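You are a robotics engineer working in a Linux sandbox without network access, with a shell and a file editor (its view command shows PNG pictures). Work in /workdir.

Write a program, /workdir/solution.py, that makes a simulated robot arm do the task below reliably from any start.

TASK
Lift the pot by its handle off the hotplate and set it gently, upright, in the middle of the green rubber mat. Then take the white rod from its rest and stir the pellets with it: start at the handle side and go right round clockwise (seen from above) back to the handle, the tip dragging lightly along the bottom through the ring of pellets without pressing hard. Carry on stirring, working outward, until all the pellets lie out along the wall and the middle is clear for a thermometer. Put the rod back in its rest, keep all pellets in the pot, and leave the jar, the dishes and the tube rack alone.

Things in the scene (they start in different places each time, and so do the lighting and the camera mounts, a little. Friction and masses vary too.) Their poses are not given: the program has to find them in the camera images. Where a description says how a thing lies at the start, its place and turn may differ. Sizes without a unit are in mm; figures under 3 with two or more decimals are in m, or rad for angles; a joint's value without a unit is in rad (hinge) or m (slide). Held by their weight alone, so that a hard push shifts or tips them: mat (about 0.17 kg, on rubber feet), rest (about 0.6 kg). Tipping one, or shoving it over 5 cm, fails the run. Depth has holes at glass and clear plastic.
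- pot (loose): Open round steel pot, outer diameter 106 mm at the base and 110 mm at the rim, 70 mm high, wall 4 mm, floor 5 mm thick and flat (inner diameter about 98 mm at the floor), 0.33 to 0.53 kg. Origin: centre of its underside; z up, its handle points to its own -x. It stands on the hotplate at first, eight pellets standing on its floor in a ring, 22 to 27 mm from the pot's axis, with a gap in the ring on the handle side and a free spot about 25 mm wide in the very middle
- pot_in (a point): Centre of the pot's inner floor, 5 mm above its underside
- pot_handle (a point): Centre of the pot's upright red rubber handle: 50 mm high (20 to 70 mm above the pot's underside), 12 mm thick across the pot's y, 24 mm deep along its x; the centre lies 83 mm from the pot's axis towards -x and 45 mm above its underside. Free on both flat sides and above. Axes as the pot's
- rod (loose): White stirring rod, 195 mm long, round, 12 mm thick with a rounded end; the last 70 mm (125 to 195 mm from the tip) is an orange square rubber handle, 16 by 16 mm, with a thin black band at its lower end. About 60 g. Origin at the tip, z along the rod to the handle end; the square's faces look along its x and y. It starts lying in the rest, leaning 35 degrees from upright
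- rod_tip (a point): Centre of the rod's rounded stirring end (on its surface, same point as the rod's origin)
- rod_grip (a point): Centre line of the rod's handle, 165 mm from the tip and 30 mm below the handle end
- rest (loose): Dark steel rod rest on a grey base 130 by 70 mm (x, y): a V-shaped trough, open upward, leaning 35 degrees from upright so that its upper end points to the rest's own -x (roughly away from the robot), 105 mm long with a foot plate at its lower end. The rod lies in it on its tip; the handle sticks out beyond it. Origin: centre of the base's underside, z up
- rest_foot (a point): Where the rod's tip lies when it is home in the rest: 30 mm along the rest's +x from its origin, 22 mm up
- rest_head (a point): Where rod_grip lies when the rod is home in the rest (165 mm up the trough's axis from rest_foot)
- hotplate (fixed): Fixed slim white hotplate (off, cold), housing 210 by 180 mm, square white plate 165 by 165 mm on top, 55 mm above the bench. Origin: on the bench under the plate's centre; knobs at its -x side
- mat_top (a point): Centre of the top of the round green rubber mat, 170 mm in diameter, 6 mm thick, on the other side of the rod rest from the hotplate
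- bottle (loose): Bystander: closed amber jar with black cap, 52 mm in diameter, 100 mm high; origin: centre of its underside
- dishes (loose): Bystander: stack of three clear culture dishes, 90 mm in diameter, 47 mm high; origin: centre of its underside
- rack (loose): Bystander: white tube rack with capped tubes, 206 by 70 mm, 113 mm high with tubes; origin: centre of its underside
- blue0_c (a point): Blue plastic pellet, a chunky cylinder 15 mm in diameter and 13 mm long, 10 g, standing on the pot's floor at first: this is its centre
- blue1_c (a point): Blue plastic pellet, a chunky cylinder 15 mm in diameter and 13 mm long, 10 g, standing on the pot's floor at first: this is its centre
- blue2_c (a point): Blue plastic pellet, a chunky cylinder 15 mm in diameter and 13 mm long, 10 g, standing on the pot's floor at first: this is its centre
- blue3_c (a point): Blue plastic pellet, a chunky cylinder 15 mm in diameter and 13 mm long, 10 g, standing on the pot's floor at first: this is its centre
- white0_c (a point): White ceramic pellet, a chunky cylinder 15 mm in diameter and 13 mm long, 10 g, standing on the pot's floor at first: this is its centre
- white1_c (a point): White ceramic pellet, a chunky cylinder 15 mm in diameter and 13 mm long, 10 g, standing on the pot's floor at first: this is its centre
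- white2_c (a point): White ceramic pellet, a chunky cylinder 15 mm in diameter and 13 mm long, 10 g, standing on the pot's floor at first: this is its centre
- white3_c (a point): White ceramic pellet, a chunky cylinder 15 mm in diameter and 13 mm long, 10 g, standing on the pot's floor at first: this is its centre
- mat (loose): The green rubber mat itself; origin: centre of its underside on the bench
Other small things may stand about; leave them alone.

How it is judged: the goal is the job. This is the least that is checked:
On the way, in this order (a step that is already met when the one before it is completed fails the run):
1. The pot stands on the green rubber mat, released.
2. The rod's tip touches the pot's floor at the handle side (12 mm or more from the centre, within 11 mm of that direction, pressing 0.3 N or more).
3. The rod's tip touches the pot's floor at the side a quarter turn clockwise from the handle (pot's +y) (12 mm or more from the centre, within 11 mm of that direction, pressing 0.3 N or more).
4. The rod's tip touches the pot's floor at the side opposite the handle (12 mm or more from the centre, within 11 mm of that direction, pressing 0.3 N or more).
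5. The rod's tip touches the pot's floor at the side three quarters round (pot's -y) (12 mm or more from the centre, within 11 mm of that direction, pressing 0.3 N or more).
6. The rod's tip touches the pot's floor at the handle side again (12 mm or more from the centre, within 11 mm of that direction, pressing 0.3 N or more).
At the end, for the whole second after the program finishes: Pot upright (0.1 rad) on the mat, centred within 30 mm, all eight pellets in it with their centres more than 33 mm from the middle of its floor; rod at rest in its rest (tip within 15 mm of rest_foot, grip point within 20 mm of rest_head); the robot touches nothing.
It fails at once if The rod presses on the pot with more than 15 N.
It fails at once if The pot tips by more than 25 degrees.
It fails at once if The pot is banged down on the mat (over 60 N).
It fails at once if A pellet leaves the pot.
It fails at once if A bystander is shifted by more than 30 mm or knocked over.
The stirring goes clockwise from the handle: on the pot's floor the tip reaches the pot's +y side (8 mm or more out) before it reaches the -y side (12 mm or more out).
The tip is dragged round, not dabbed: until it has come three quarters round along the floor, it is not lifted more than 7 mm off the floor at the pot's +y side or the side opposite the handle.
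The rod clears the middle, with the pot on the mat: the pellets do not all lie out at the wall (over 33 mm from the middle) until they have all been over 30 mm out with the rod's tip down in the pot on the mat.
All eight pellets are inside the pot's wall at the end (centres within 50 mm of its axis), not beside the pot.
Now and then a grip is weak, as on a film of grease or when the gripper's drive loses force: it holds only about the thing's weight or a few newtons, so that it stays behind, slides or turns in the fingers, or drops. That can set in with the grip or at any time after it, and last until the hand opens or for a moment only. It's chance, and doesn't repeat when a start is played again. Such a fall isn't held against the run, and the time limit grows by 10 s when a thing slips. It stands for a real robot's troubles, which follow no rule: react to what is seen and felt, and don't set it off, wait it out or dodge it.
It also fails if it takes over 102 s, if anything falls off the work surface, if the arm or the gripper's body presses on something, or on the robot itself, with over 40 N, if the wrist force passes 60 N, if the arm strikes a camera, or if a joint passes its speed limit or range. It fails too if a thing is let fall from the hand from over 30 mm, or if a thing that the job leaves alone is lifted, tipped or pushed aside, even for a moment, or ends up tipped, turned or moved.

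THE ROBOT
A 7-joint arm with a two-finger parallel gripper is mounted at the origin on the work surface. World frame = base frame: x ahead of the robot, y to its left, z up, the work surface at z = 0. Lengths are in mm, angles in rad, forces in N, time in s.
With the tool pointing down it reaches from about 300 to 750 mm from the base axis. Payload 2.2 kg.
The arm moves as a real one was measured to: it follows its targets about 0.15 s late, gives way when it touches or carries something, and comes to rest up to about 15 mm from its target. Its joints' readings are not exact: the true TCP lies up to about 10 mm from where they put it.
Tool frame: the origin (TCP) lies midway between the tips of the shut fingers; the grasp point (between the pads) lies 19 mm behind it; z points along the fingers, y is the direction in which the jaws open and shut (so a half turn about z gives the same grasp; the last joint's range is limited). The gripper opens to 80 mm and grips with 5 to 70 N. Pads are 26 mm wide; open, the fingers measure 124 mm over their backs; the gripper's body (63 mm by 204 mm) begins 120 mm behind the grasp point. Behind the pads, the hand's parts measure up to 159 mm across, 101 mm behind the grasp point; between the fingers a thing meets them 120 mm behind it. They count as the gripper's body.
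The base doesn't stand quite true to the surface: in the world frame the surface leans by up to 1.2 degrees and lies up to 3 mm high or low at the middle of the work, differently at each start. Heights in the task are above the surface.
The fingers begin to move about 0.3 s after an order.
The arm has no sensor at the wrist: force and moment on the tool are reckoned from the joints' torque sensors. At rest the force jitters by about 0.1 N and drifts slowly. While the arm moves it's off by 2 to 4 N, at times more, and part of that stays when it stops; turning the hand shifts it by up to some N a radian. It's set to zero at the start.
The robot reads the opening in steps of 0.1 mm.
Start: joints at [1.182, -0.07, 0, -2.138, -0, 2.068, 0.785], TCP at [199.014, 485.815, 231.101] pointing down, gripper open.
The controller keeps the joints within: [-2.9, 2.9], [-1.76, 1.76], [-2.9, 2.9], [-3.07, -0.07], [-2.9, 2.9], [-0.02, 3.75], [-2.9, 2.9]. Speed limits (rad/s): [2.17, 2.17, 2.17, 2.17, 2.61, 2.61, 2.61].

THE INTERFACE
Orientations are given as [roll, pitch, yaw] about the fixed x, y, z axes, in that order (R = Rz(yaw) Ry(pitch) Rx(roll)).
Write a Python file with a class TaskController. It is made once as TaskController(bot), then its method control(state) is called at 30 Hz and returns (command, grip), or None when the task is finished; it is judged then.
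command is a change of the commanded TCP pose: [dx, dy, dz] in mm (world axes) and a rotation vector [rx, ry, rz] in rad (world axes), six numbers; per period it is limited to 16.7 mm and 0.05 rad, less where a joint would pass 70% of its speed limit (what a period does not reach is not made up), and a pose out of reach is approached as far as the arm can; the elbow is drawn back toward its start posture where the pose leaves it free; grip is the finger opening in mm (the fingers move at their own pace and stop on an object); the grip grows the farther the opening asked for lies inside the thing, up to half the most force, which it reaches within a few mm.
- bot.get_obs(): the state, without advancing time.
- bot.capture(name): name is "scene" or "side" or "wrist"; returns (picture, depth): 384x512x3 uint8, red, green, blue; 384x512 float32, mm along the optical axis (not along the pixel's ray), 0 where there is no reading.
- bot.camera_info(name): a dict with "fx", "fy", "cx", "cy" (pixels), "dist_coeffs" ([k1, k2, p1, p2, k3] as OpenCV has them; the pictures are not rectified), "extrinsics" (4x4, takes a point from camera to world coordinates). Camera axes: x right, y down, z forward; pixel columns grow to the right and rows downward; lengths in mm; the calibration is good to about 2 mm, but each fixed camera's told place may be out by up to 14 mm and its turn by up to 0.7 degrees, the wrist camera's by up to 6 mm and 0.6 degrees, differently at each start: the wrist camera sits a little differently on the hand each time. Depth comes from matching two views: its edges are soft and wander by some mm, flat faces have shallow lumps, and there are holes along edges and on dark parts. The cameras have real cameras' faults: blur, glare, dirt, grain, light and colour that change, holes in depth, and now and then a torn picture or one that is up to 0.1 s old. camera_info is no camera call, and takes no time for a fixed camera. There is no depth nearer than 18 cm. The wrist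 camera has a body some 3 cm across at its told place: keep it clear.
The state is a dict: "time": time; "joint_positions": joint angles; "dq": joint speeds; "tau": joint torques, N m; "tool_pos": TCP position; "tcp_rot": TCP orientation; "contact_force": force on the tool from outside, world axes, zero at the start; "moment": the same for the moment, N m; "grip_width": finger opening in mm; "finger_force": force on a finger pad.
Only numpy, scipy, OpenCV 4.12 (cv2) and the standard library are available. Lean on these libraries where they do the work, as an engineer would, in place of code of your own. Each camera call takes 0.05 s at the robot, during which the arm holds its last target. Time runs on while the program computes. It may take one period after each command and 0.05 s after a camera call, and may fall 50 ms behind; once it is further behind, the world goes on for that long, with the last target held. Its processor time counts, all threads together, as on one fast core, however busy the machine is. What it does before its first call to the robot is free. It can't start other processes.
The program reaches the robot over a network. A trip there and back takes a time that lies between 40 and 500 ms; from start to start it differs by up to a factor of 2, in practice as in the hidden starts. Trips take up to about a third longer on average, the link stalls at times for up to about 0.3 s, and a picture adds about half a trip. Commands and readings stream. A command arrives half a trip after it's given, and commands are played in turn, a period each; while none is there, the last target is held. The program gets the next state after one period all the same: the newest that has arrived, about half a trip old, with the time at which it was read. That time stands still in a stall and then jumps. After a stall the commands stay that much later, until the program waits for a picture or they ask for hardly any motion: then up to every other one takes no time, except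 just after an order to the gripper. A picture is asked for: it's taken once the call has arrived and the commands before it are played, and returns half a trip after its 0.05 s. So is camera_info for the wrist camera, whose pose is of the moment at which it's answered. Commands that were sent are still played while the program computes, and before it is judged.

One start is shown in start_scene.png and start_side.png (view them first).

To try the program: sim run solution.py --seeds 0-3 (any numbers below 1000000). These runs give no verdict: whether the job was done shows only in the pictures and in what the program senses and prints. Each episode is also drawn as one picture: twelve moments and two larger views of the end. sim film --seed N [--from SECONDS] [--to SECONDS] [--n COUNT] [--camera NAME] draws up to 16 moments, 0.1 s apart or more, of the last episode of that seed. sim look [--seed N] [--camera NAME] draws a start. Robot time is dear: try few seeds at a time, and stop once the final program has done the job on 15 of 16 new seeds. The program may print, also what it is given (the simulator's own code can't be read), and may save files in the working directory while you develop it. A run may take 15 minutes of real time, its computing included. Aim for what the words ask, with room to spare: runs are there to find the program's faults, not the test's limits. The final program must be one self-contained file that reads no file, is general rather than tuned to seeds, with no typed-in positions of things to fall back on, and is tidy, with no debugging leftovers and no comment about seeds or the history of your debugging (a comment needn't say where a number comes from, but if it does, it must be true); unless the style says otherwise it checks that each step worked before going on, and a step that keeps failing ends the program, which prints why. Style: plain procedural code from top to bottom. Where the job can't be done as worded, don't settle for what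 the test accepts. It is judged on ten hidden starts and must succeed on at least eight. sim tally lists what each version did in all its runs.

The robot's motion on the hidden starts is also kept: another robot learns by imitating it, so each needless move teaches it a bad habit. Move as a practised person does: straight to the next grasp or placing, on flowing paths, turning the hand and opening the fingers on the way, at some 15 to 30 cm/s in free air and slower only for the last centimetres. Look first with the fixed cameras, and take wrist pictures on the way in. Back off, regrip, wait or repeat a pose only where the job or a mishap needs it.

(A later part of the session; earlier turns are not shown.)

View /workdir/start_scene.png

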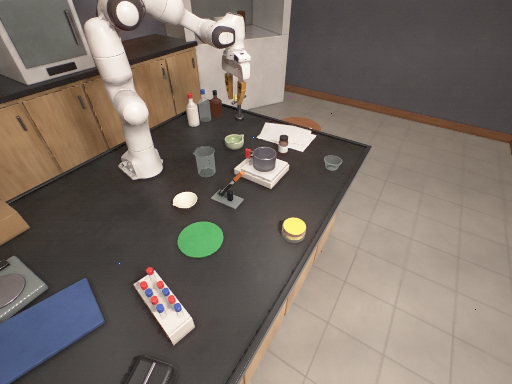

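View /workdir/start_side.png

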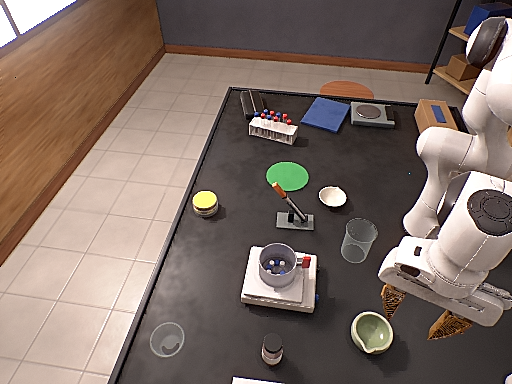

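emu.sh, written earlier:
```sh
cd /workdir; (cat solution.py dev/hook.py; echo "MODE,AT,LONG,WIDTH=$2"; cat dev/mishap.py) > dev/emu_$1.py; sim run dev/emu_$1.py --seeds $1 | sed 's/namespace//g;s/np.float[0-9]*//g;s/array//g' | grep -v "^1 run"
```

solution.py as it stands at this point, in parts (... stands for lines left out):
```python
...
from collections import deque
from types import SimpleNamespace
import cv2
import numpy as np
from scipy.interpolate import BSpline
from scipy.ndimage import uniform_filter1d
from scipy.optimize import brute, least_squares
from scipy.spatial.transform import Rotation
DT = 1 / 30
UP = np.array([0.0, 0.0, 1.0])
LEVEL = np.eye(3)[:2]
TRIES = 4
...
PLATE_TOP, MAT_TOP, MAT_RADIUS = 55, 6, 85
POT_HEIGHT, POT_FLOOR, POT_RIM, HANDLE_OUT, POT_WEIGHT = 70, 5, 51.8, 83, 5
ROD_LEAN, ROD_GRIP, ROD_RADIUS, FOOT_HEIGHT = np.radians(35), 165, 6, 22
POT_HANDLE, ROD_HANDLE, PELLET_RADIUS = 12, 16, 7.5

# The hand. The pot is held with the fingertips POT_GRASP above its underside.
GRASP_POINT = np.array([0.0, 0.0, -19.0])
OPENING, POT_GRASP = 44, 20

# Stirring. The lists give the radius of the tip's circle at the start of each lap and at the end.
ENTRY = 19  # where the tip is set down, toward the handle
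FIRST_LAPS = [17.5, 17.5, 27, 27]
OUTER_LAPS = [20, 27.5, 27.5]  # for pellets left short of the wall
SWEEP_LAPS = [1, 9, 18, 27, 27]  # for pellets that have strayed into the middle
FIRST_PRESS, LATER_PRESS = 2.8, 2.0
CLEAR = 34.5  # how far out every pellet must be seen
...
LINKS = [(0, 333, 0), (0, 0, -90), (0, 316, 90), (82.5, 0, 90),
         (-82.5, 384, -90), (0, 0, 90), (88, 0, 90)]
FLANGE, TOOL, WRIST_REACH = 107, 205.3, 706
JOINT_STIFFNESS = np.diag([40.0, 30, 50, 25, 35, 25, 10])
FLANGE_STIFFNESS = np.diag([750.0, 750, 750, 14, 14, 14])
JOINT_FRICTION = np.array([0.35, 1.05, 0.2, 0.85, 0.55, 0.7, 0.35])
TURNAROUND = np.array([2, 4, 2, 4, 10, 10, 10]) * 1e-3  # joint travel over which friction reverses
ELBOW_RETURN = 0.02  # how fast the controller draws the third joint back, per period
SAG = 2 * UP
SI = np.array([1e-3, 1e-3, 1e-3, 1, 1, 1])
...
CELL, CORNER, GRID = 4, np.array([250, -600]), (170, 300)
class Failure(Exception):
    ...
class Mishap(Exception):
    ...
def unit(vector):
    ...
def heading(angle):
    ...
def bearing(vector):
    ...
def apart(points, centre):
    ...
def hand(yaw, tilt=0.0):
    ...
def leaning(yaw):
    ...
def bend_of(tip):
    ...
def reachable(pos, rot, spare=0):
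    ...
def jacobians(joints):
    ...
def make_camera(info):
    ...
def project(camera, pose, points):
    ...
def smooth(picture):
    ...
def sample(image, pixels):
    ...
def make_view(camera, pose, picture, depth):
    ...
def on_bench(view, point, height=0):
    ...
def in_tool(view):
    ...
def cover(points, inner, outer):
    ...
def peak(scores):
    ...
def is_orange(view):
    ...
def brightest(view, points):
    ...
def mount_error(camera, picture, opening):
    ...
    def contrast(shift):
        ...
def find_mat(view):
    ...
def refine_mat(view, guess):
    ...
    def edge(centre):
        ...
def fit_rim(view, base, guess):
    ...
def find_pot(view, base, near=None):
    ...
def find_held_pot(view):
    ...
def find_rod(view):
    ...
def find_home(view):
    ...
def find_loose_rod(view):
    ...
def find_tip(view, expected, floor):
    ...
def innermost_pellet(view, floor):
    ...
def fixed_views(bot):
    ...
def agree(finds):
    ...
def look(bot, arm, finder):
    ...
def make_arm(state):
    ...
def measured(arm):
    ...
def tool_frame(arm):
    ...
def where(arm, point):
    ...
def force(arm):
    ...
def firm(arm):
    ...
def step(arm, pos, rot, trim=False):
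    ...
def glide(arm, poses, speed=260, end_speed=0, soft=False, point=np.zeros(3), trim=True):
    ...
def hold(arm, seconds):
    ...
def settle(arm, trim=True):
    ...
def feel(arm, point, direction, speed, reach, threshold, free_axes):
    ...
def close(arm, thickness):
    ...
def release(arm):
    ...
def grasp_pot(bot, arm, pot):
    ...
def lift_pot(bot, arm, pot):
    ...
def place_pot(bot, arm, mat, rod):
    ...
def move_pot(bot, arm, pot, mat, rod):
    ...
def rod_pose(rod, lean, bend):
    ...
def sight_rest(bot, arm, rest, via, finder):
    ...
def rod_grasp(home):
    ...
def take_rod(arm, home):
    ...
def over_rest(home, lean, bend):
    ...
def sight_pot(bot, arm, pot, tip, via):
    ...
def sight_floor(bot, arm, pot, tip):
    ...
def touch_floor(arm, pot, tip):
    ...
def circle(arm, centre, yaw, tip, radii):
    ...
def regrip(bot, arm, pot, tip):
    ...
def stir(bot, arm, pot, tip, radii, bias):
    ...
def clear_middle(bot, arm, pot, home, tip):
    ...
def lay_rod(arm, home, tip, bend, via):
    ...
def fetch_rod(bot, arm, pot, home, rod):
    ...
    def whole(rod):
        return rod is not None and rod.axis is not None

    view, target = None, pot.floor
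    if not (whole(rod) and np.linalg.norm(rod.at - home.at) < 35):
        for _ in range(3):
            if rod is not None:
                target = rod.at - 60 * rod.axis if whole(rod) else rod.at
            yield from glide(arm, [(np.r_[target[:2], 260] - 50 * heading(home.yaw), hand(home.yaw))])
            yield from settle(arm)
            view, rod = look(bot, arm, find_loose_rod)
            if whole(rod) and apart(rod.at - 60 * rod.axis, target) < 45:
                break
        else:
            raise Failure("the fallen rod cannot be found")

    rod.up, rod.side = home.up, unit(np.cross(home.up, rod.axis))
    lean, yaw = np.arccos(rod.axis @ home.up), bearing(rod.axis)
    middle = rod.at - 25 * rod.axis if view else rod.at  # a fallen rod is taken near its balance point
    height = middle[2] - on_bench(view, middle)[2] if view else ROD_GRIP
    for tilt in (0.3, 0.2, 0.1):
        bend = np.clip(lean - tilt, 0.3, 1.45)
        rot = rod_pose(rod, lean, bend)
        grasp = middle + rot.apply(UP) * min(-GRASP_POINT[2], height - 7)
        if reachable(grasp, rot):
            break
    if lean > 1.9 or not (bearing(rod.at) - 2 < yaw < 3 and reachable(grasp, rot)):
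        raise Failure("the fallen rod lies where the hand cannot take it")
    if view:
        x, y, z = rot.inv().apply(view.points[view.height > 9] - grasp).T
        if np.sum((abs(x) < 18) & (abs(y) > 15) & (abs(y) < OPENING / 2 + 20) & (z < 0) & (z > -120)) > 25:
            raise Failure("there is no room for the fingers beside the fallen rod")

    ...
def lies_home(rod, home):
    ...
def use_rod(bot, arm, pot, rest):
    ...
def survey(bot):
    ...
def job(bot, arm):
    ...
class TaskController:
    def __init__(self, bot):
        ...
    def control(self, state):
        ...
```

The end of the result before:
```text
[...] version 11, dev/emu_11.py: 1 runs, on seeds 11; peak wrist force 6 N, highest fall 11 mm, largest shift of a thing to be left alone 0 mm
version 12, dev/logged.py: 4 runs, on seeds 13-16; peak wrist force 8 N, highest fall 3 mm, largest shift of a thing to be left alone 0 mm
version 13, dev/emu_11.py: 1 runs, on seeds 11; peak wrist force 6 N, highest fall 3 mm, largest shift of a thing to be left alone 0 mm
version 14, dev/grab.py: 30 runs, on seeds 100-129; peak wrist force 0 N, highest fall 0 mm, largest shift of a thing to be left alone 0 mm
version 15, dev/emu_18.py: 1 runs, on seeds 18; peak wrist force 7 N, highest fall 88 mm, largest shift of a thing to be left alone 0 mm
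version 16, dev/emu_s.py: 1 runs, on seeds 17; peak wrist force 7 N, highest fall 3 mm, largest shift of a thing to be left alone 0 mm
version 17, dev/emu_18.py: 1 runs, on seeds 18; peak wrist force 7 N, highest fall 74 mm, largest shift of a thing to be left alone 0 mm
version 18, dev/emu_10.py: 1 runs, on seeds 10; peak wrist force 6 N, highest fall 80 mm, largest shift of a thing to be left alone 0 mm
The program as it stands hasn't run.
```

```bash
cd /workdir && ls -t data | head -3; grep MODE, dev/emu_10.py; cat dev/mishap.py; cat > dev/room.py <<'E'
import sys,pickle; sys.path.insert(0,'/workdir')
from solution import *
import solution as S
d=pickle.load(open(f'data/r{sys.argv[1]}.pkl','rb'))
cam=make_camera(d['info']['wrist']); cam.mount=d['mount']
n,p,dep,st=d['pics'][-1]
arm=SimpleNamespace(state=st)
view=make_view(cam,tool_frame(arm)@cam.mount,p,dep)
rod=find_loose_rod(view); print(rod)
rod.up=view.up; rod.side=unit(np.cross(rod.up,rod.axis)); lean=np.arccos(rod.axis@rod.up)
middle=rod.at-25*rod.axis; height=middle[2]-on_bench(view,middle)[2]; print(lean,height)
for tilt in (0.3,0.2,0.1):
    bend=np.clip(lean-tilt,0.3,1.45); rot=rod_pose(rod,lean,bend); grasp=middle+rot.apply(UP)*min(19,height-7)
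    print(tilt,reachable(grasp,rot),grasp)
    if reachable(grasp,rot): break
for h in (9,11,13,15):
    x,y,z=rot.inv().apply(view.points[view.height>h]-grasp).T
    m=(abs(x)<18)&(abs(y)>15)&(abs(y)<42)&(z<0)&(z>-120)
    print(h,m.sum(), np.round(np.c_[x,y,z][m].mean(0)) if m.any() else '')
E
python3 dev/room.py $(ls -t data | head -1 | tr -dc 0-9)
```

```text
r27.pkl
r26.pkl
r24.pkl
MODE,AT,LONG,WIDTH='rod',0.85,0.4,30

_T2=TaskController
class TaskController(_T2):
    t0=None;done=False
    def control(s,st):
        r=super().control(st)
        if r is None: return r
        c,g=r;w=st['grip_width'];t=st['time']
        thing=w<12.5 if MODE.startswith('pot') else 12.5<w<17
        if s.t0 is None and thing and st['finger_force']>20: s.t0=t
        if s.t0 is not None and not s.done and t>s.t0+AT:
            if g>20 or t>s.t0+AT+LONG: s.done=True;print('EMU ends',t)
            else:
                g=WIDTH
                if len(s.log)%15==0: print('EMU',t,round(w,2),round(st['finger_force'],2))
        return c,g
namespace(at=array([ 552.13387433, -228.01520744,    9.92688215]), axis=array([ 0.66972017, -0.74260895,  0.00261554]))
1.5734045501274716 7.500951880744939
0.3 True [ 535.29158038 -209.3435446     9.38215539]
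9 85 [ 12.  40. -66.]
11 85 [ 12.  40. -66.]
13 85 [ 12.  40. -66.]
15 85 [ 12.  40. -66.]
```

```bash
cd /workdir && python3 - <<'E'
s=open('solution.py').read()
s=s.replace("OPENING, POT_GRASP = 44, 20\n","OPENING, NARROW_OPENING, POT_GRASP = 44, 32, 20\n")
s=s.replace("""        if np.sum((abs(x) < 18) & (abs(y) > 15) & (abs(y) < OPENING / 2 + 20) & (z < 0) & (z > -120)) > 25:
            raise Failure("there is no room for the fingers beside the fallen rod")
""","""        arm.grip = NARROW_OPENING
        if np.sum((abs(x) < 18) & (abs(y) > 15) & (abs(y) < arm.grip / 2 + 20) & (z < 0) & (z > -120)) > 25:
            raise Failure("there is no room for the fingers beside the fallen rod")
""")
open('solution.py','w').write(s)
E
bash dev/emu.sh 10 "'rod',0.85,0.4,30"; ls -t pics | head -2
```

```text
seed 10: ran (45.78 s, 0.48 s of it while the program computed)
  peaks (forces smoothed over 0.04 s; joint_speed as a share of its limit): {'wrist_N': 6.47, 'joint_speed': 0.58}
  printed:
    LOG 28
    Rod: it slipped out of the fingers
    EMU ends 19.1083
    Stirred: the nearest pellet lies 37 mm from the middle
    Done: the pot stands 5 mm from the mat's centre, its middle is clear and the rod is in its rest
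seed 10 drawn, picture: /workdir/pics/film_70_10.png
film_70_10.png
film_69_10.png
```

View /workdir/pics/film_70_10.png

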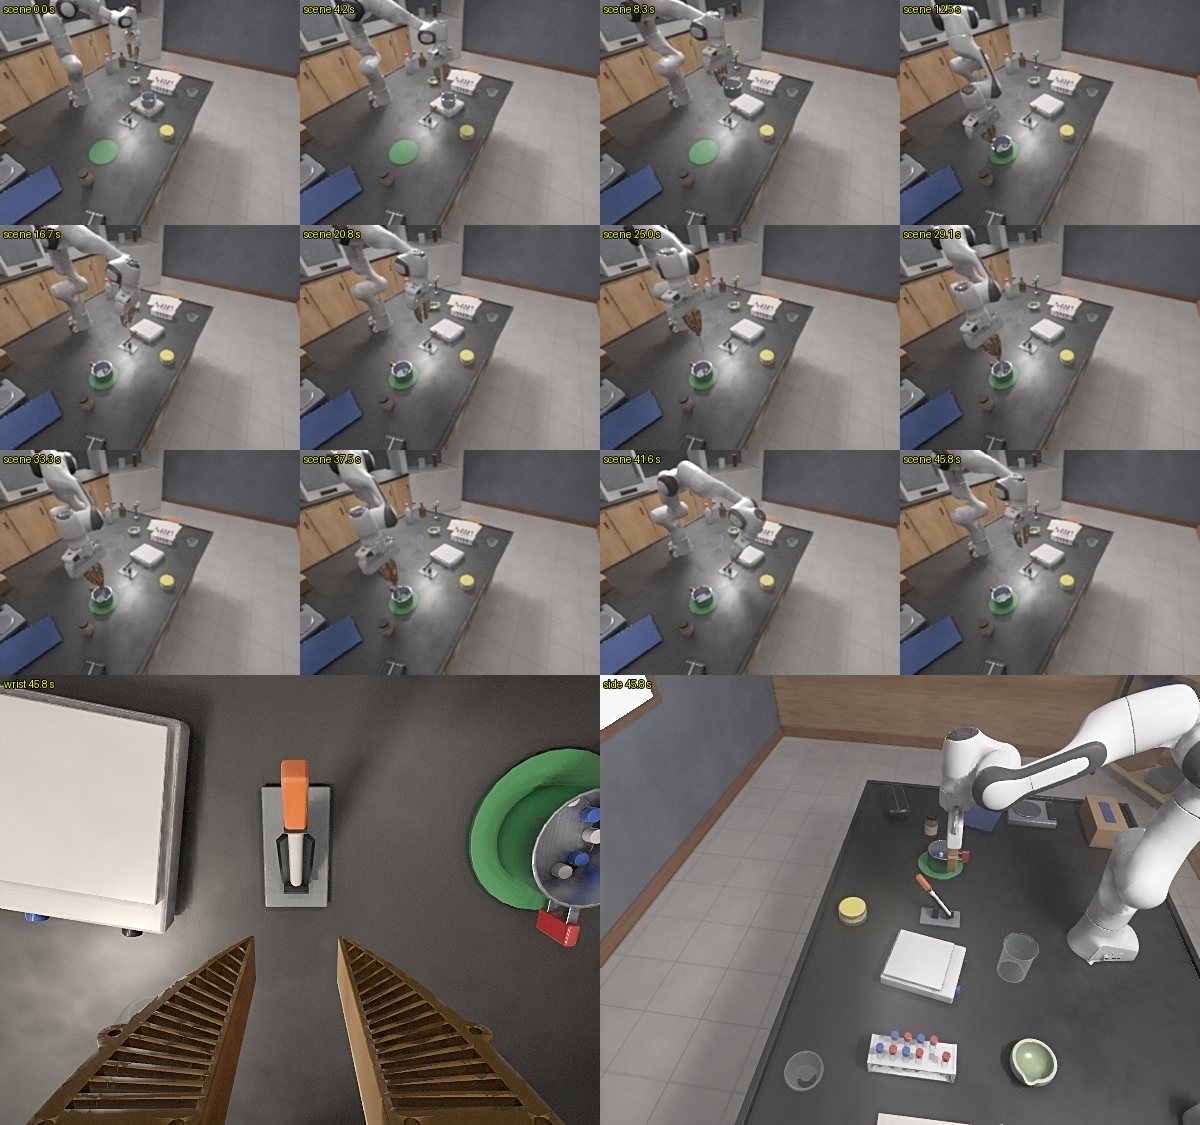

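```bash
cd /workdir && bash dev/emu.sh 10 "'rod',1.15,0.4,30"
```

```text
seed 10: ran (26.45 s, 0.33 s of it while the program computed)
  peaks (forces smoothed over 0.04 s; joint_speed as a share of its limit): {'wrist_N': 6.48, 'joint_speed': 0.58}
  printed:
    LOG 29
    EMU 19.725 13.86 35.0
    EMU ends 19.9583
    Rod: it slipped out of the fingers
    Rod: it does not lie properly in its rest
    Stopped: the fallen rod lies where the hand cannot take it
seed 10 drawn, picture: /workdir/pics/film_71_10.png
```

View /workdir/pics/film_71_10.png

```bash
cd /workdir && python3 dev/room.py 29
```

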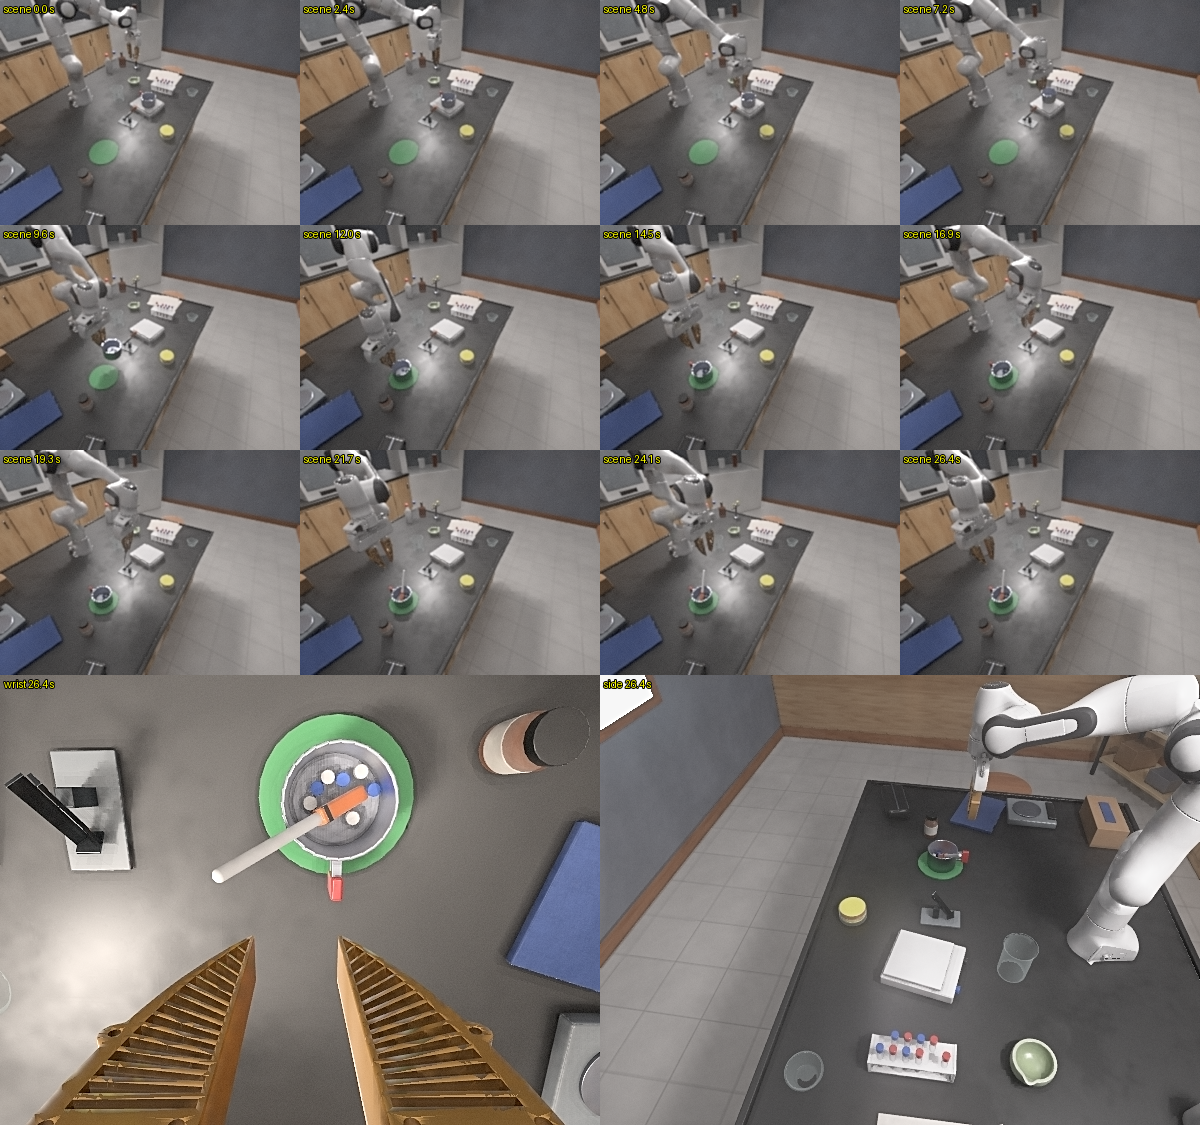

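```text
namespace(at=array([ 490.14935626, -311.25057615,   43.19054723]), axis=array([ 0.34212714, -0.69334756, -0.63420674]))
2.264251034693426 56.613158075984614
0.3 True [ 475.34862153 -281.68724123   45.9154529 ]
9 152 [ -1.  36. -22.]
11 152 [ -1.  36. -22.]
13 152 [ -1.  36. -22.]
15 152 [ -1.  36. -22.]
```

```bash
cd /workdir && awk 'length>112{print FILENAME": "FNR": "length}' solution.py; python3 -m pyflakes solution.py 2>&1 | head; python3 - <<'E'
import ast,re
s=open('solution.py').read(); t=ast.parse(s)
names=[n.name for n in t.body if isinstance(n,(ast.FunctionDef,ast.ClassDef))]
for n in t.body:
    if isinstance(n,ast.Assign):
        names+=[x.id for x in ast.walk(n.targets[0]) if isinstance(x,ast.Name)]
    if isinstance(n,(ast.Import,ast.ImportFrom)): names+=[a.asname or a.name for a in n.names]
print([n for n in names if len(re.findall(r'\b'+n+r'\b',s))<2])
E
grep -n -i "seed\|debug\|print(" solution.py; sim run solution.py --seeds 200-203
```

```text
['TaskController', 'ROD_RADIUS']
697:            print("Pot:", reason)
860:        print("Rod: it slides in the fingers")
879:        print(f"Stirred: the nearest pellet lies {distance:.0f} mm from the middle")
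982:            print("Rod:", reason)
989:            print("Rod: it does not lie properly in its rest")
1018:    print(f"Done: the pot stands {apart(pot.floor, pot.mat):.0f} mm from the mat's centre, "
1035:            print("Stopped:", reason)
seed 200: ran (40.48 s, 0.32 s of it while the program computed)
  peaks (forces smoothed over 0.04 s; joint_speed as a share of its limit): {'wrist_N': 5.89, 'joint_speed': 0.71}
  printed:
    Stirred: the nearest pellet lies 37 mm from the middle
    Done: the pot stands 2 mm from the mat's centre, its middle is clear and the rod is in its rest
seed 201: ran (41.92 s, 0.29 s of it while the program computed)
  peaks (forces smoothed over 0.04 s; joint_speed as a share of its limit): {'wrist_N': 6.37, 'joint_speed': 0.76}
  printed:
    Stirred: the nearest pellet lies 35 mm from the middle
    Done: the pot stands 4 mm from the mat's centre, its middle is clear and the rod is in its rest
seed 202: ran (44.41 s, 0.36 s of it while the program computed)
  peaks (forces smoothed over 0.04 s; joint_speed as a share of its limit): {'wrist_N': 5.91, 'joint_speed': 0.6}
  printed:
    Pot: the handle slips in the fingers
    Stirred: the nearest pellet lies 38 mm from the middle
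    Done: the pot stands 3 mm from the mat's centre, its middle is clear and the rod is in its rest
seed 203: ran (41.54 s, 0.36 s of it while the program computed)
  peaks (forces smoothed over 0.04 s; joint_speed as a share of its limit): {'wrist_N': 5.83, 'joint_speed': 0.58}
  printed:
    Stirred: the nearest pellet lies 36 mm from the middle
    Done: the pot stands 4 mm from the mat's centre, its middle is clear and the rod is in its rest
seed 200 drawn, picture: /workdir/pics/film_75_200.png
seed 201 drawn, picture: /workdir/pics/film_75_201.png
seed 202 drawn, picture: /workdir/pics/film_75_202.png
seed 203 drawn, picture: /workdir/pics/film_75_203.png
4 run
```

View /workdir/pics/film_75_201.png

View /workdir/pics/film_75_202.png

```bash
cd /workdir && sim film --seed 201 --from 33 --to 37 --n 4 --camera wrist; sim tally | tail -3
```

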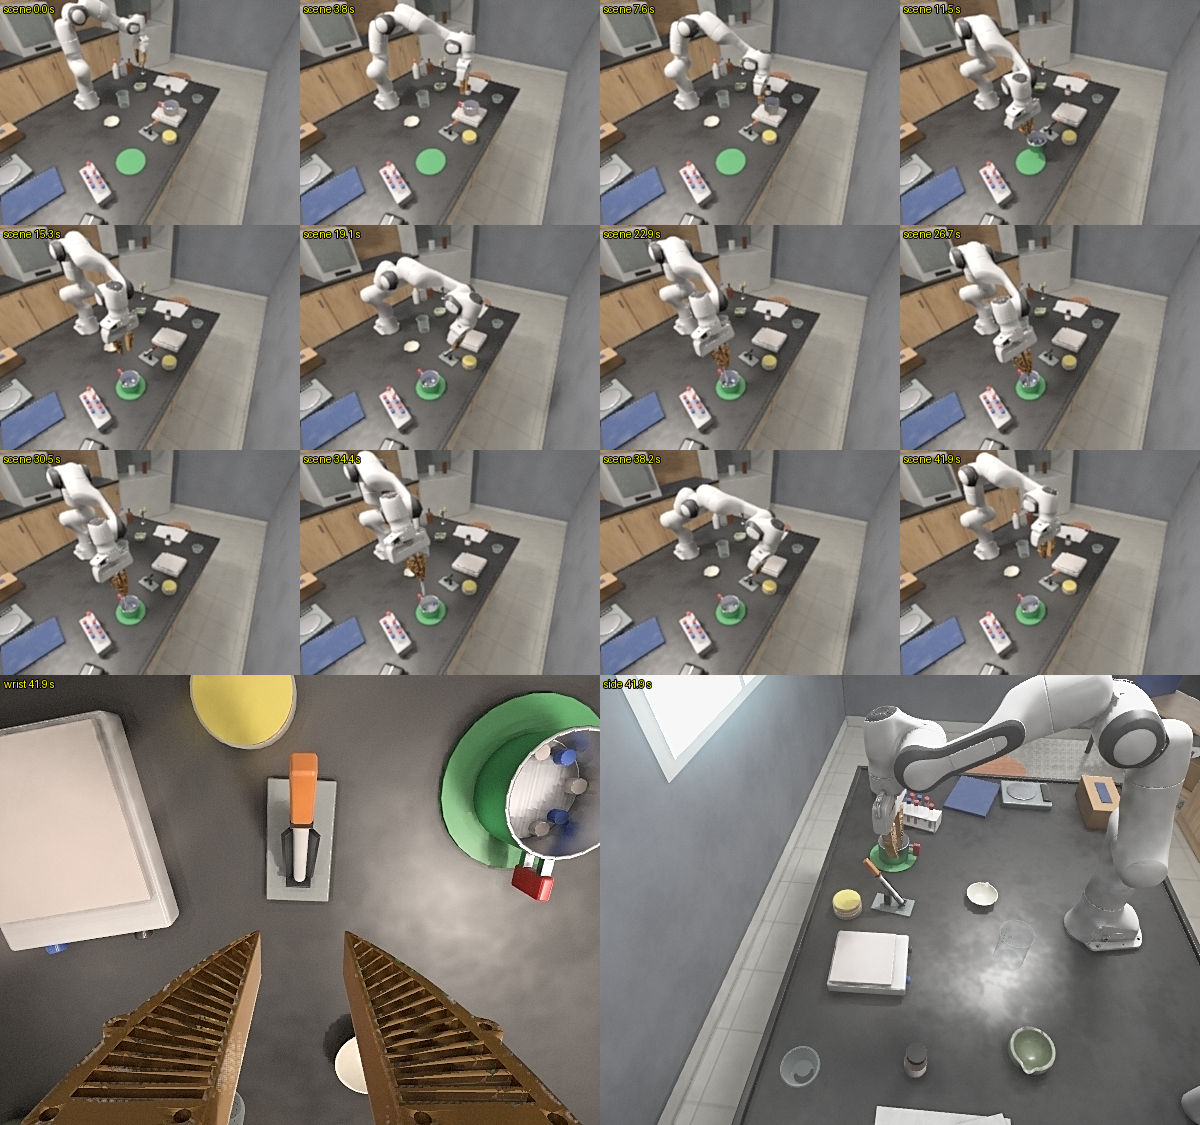

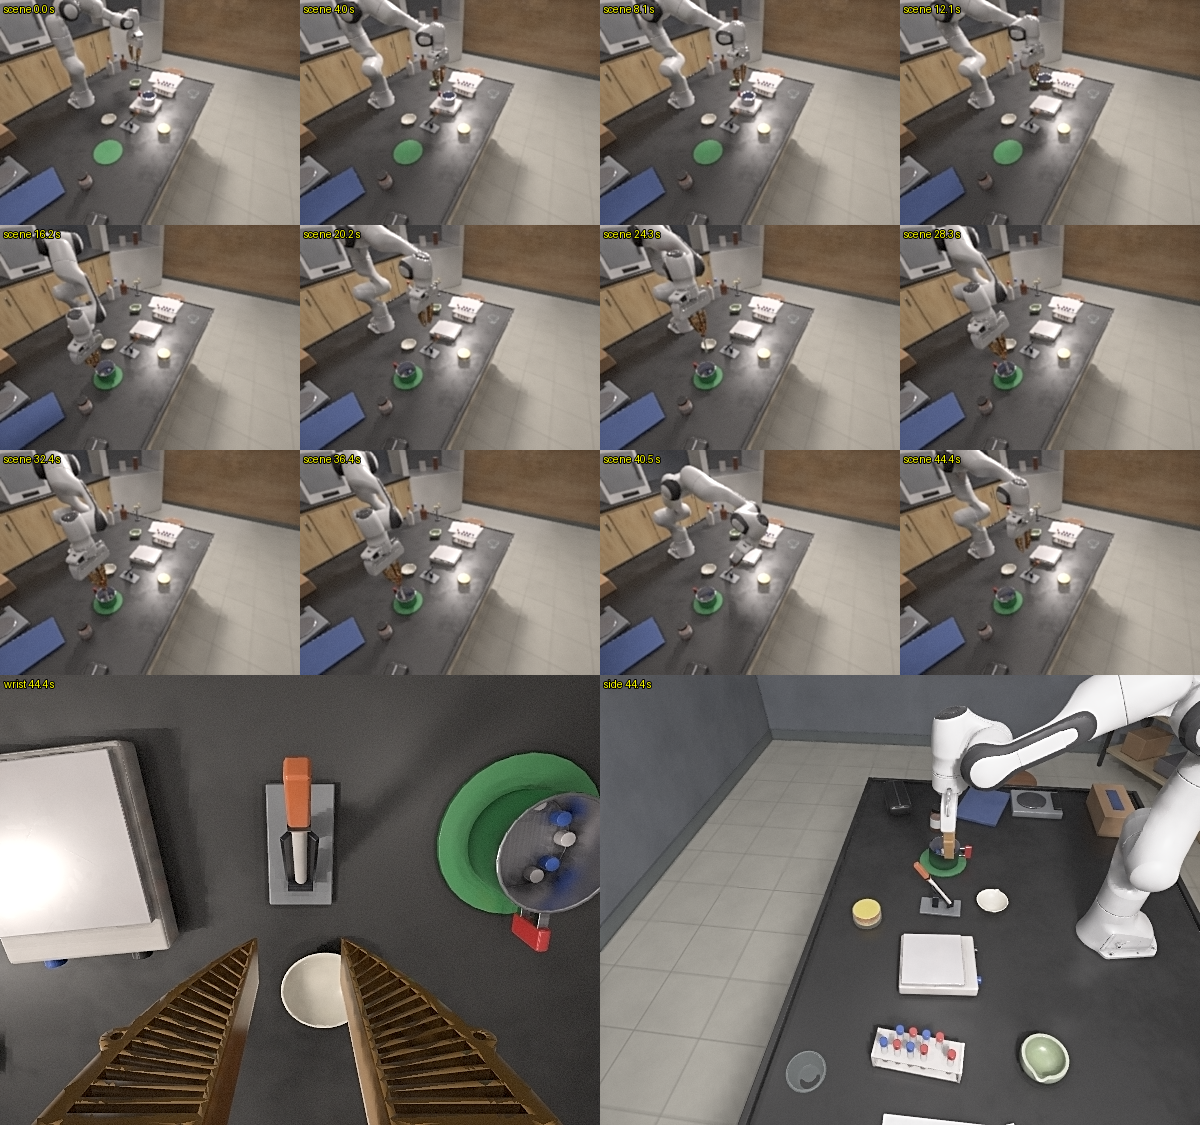

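```text
picture: /workdir/pics/part_4_201.png
version 19, dev/emu_10.py: 1 runs, on seeds 10; peak wrist force 6 N, highest fall 3 mm, largest shift of a thing to be left alone 0 mm
version 20, dev/emu_10.py: 1 runs, on seeds 10; peak wrist force 6 N, highest fall 96 mm, largest shift of a thing to be left alone 0 mm
version 21, solution.py as it stands: 4 runs, on seeds 200-203; peak wrist force 6 N, highest fall 4 mm, largest shift of a thing to be left alone 0 mm
```

View /workdir/pics/part_4_201.png

```bash
cd /workdir && sim film --seed 202 --from 4.5 --to 9 --n 16 --camera wrist
```

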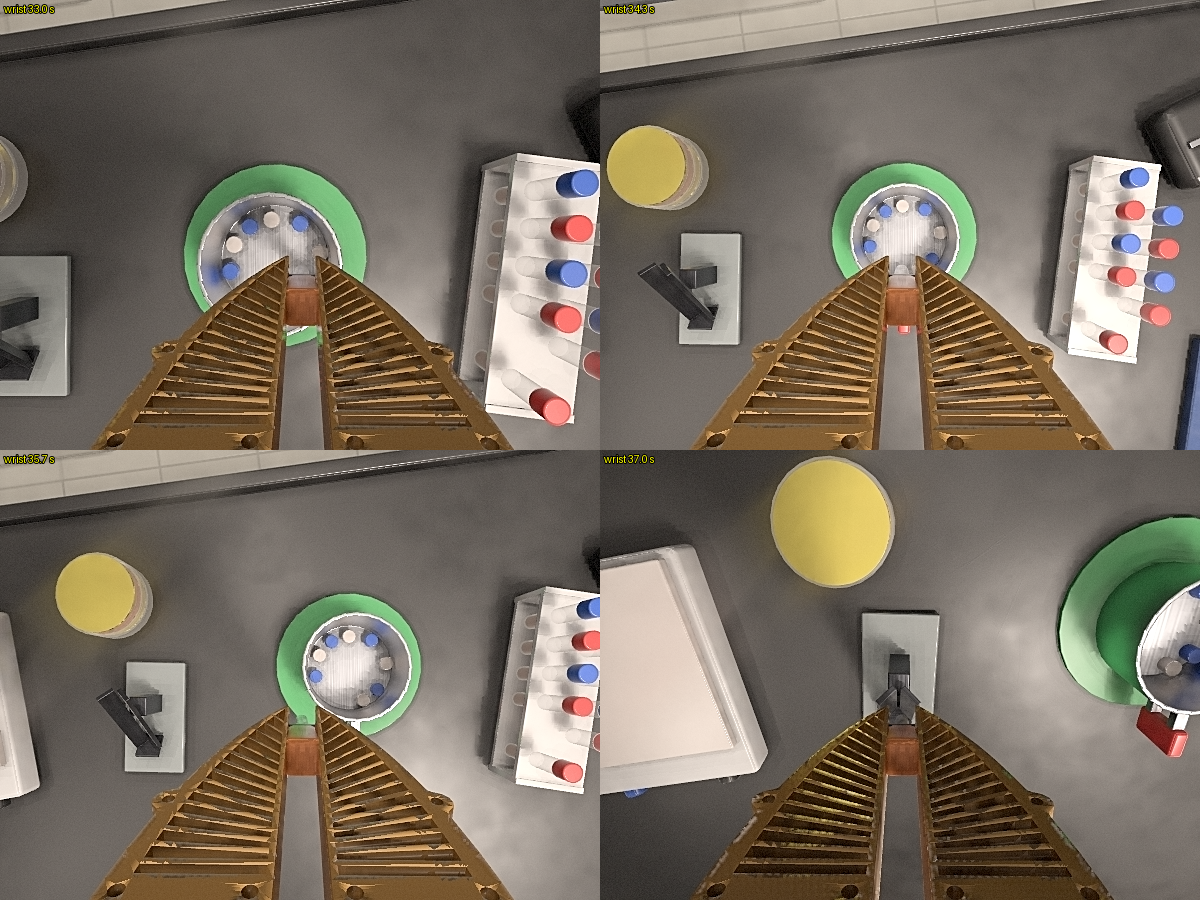

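```text
picture: /workdir/pics/part_5_202.png
```

View /workdir/pics/part_5_202.png

```bash
cd /workdir && python3 -c "
import cv2
a=cv2.imread('pics/part_4_201.png')
z=[cv2.resize(a[y:y+150,x:x+150],None,fx=4,fy=4,interpolation=cv2.INTER_CUBIC) for x,y in((830,160),(280,590))]
cv2.imwrite('pics/z.png',cv2.hconcat(z))"
```

View /workdir/pics/z.png

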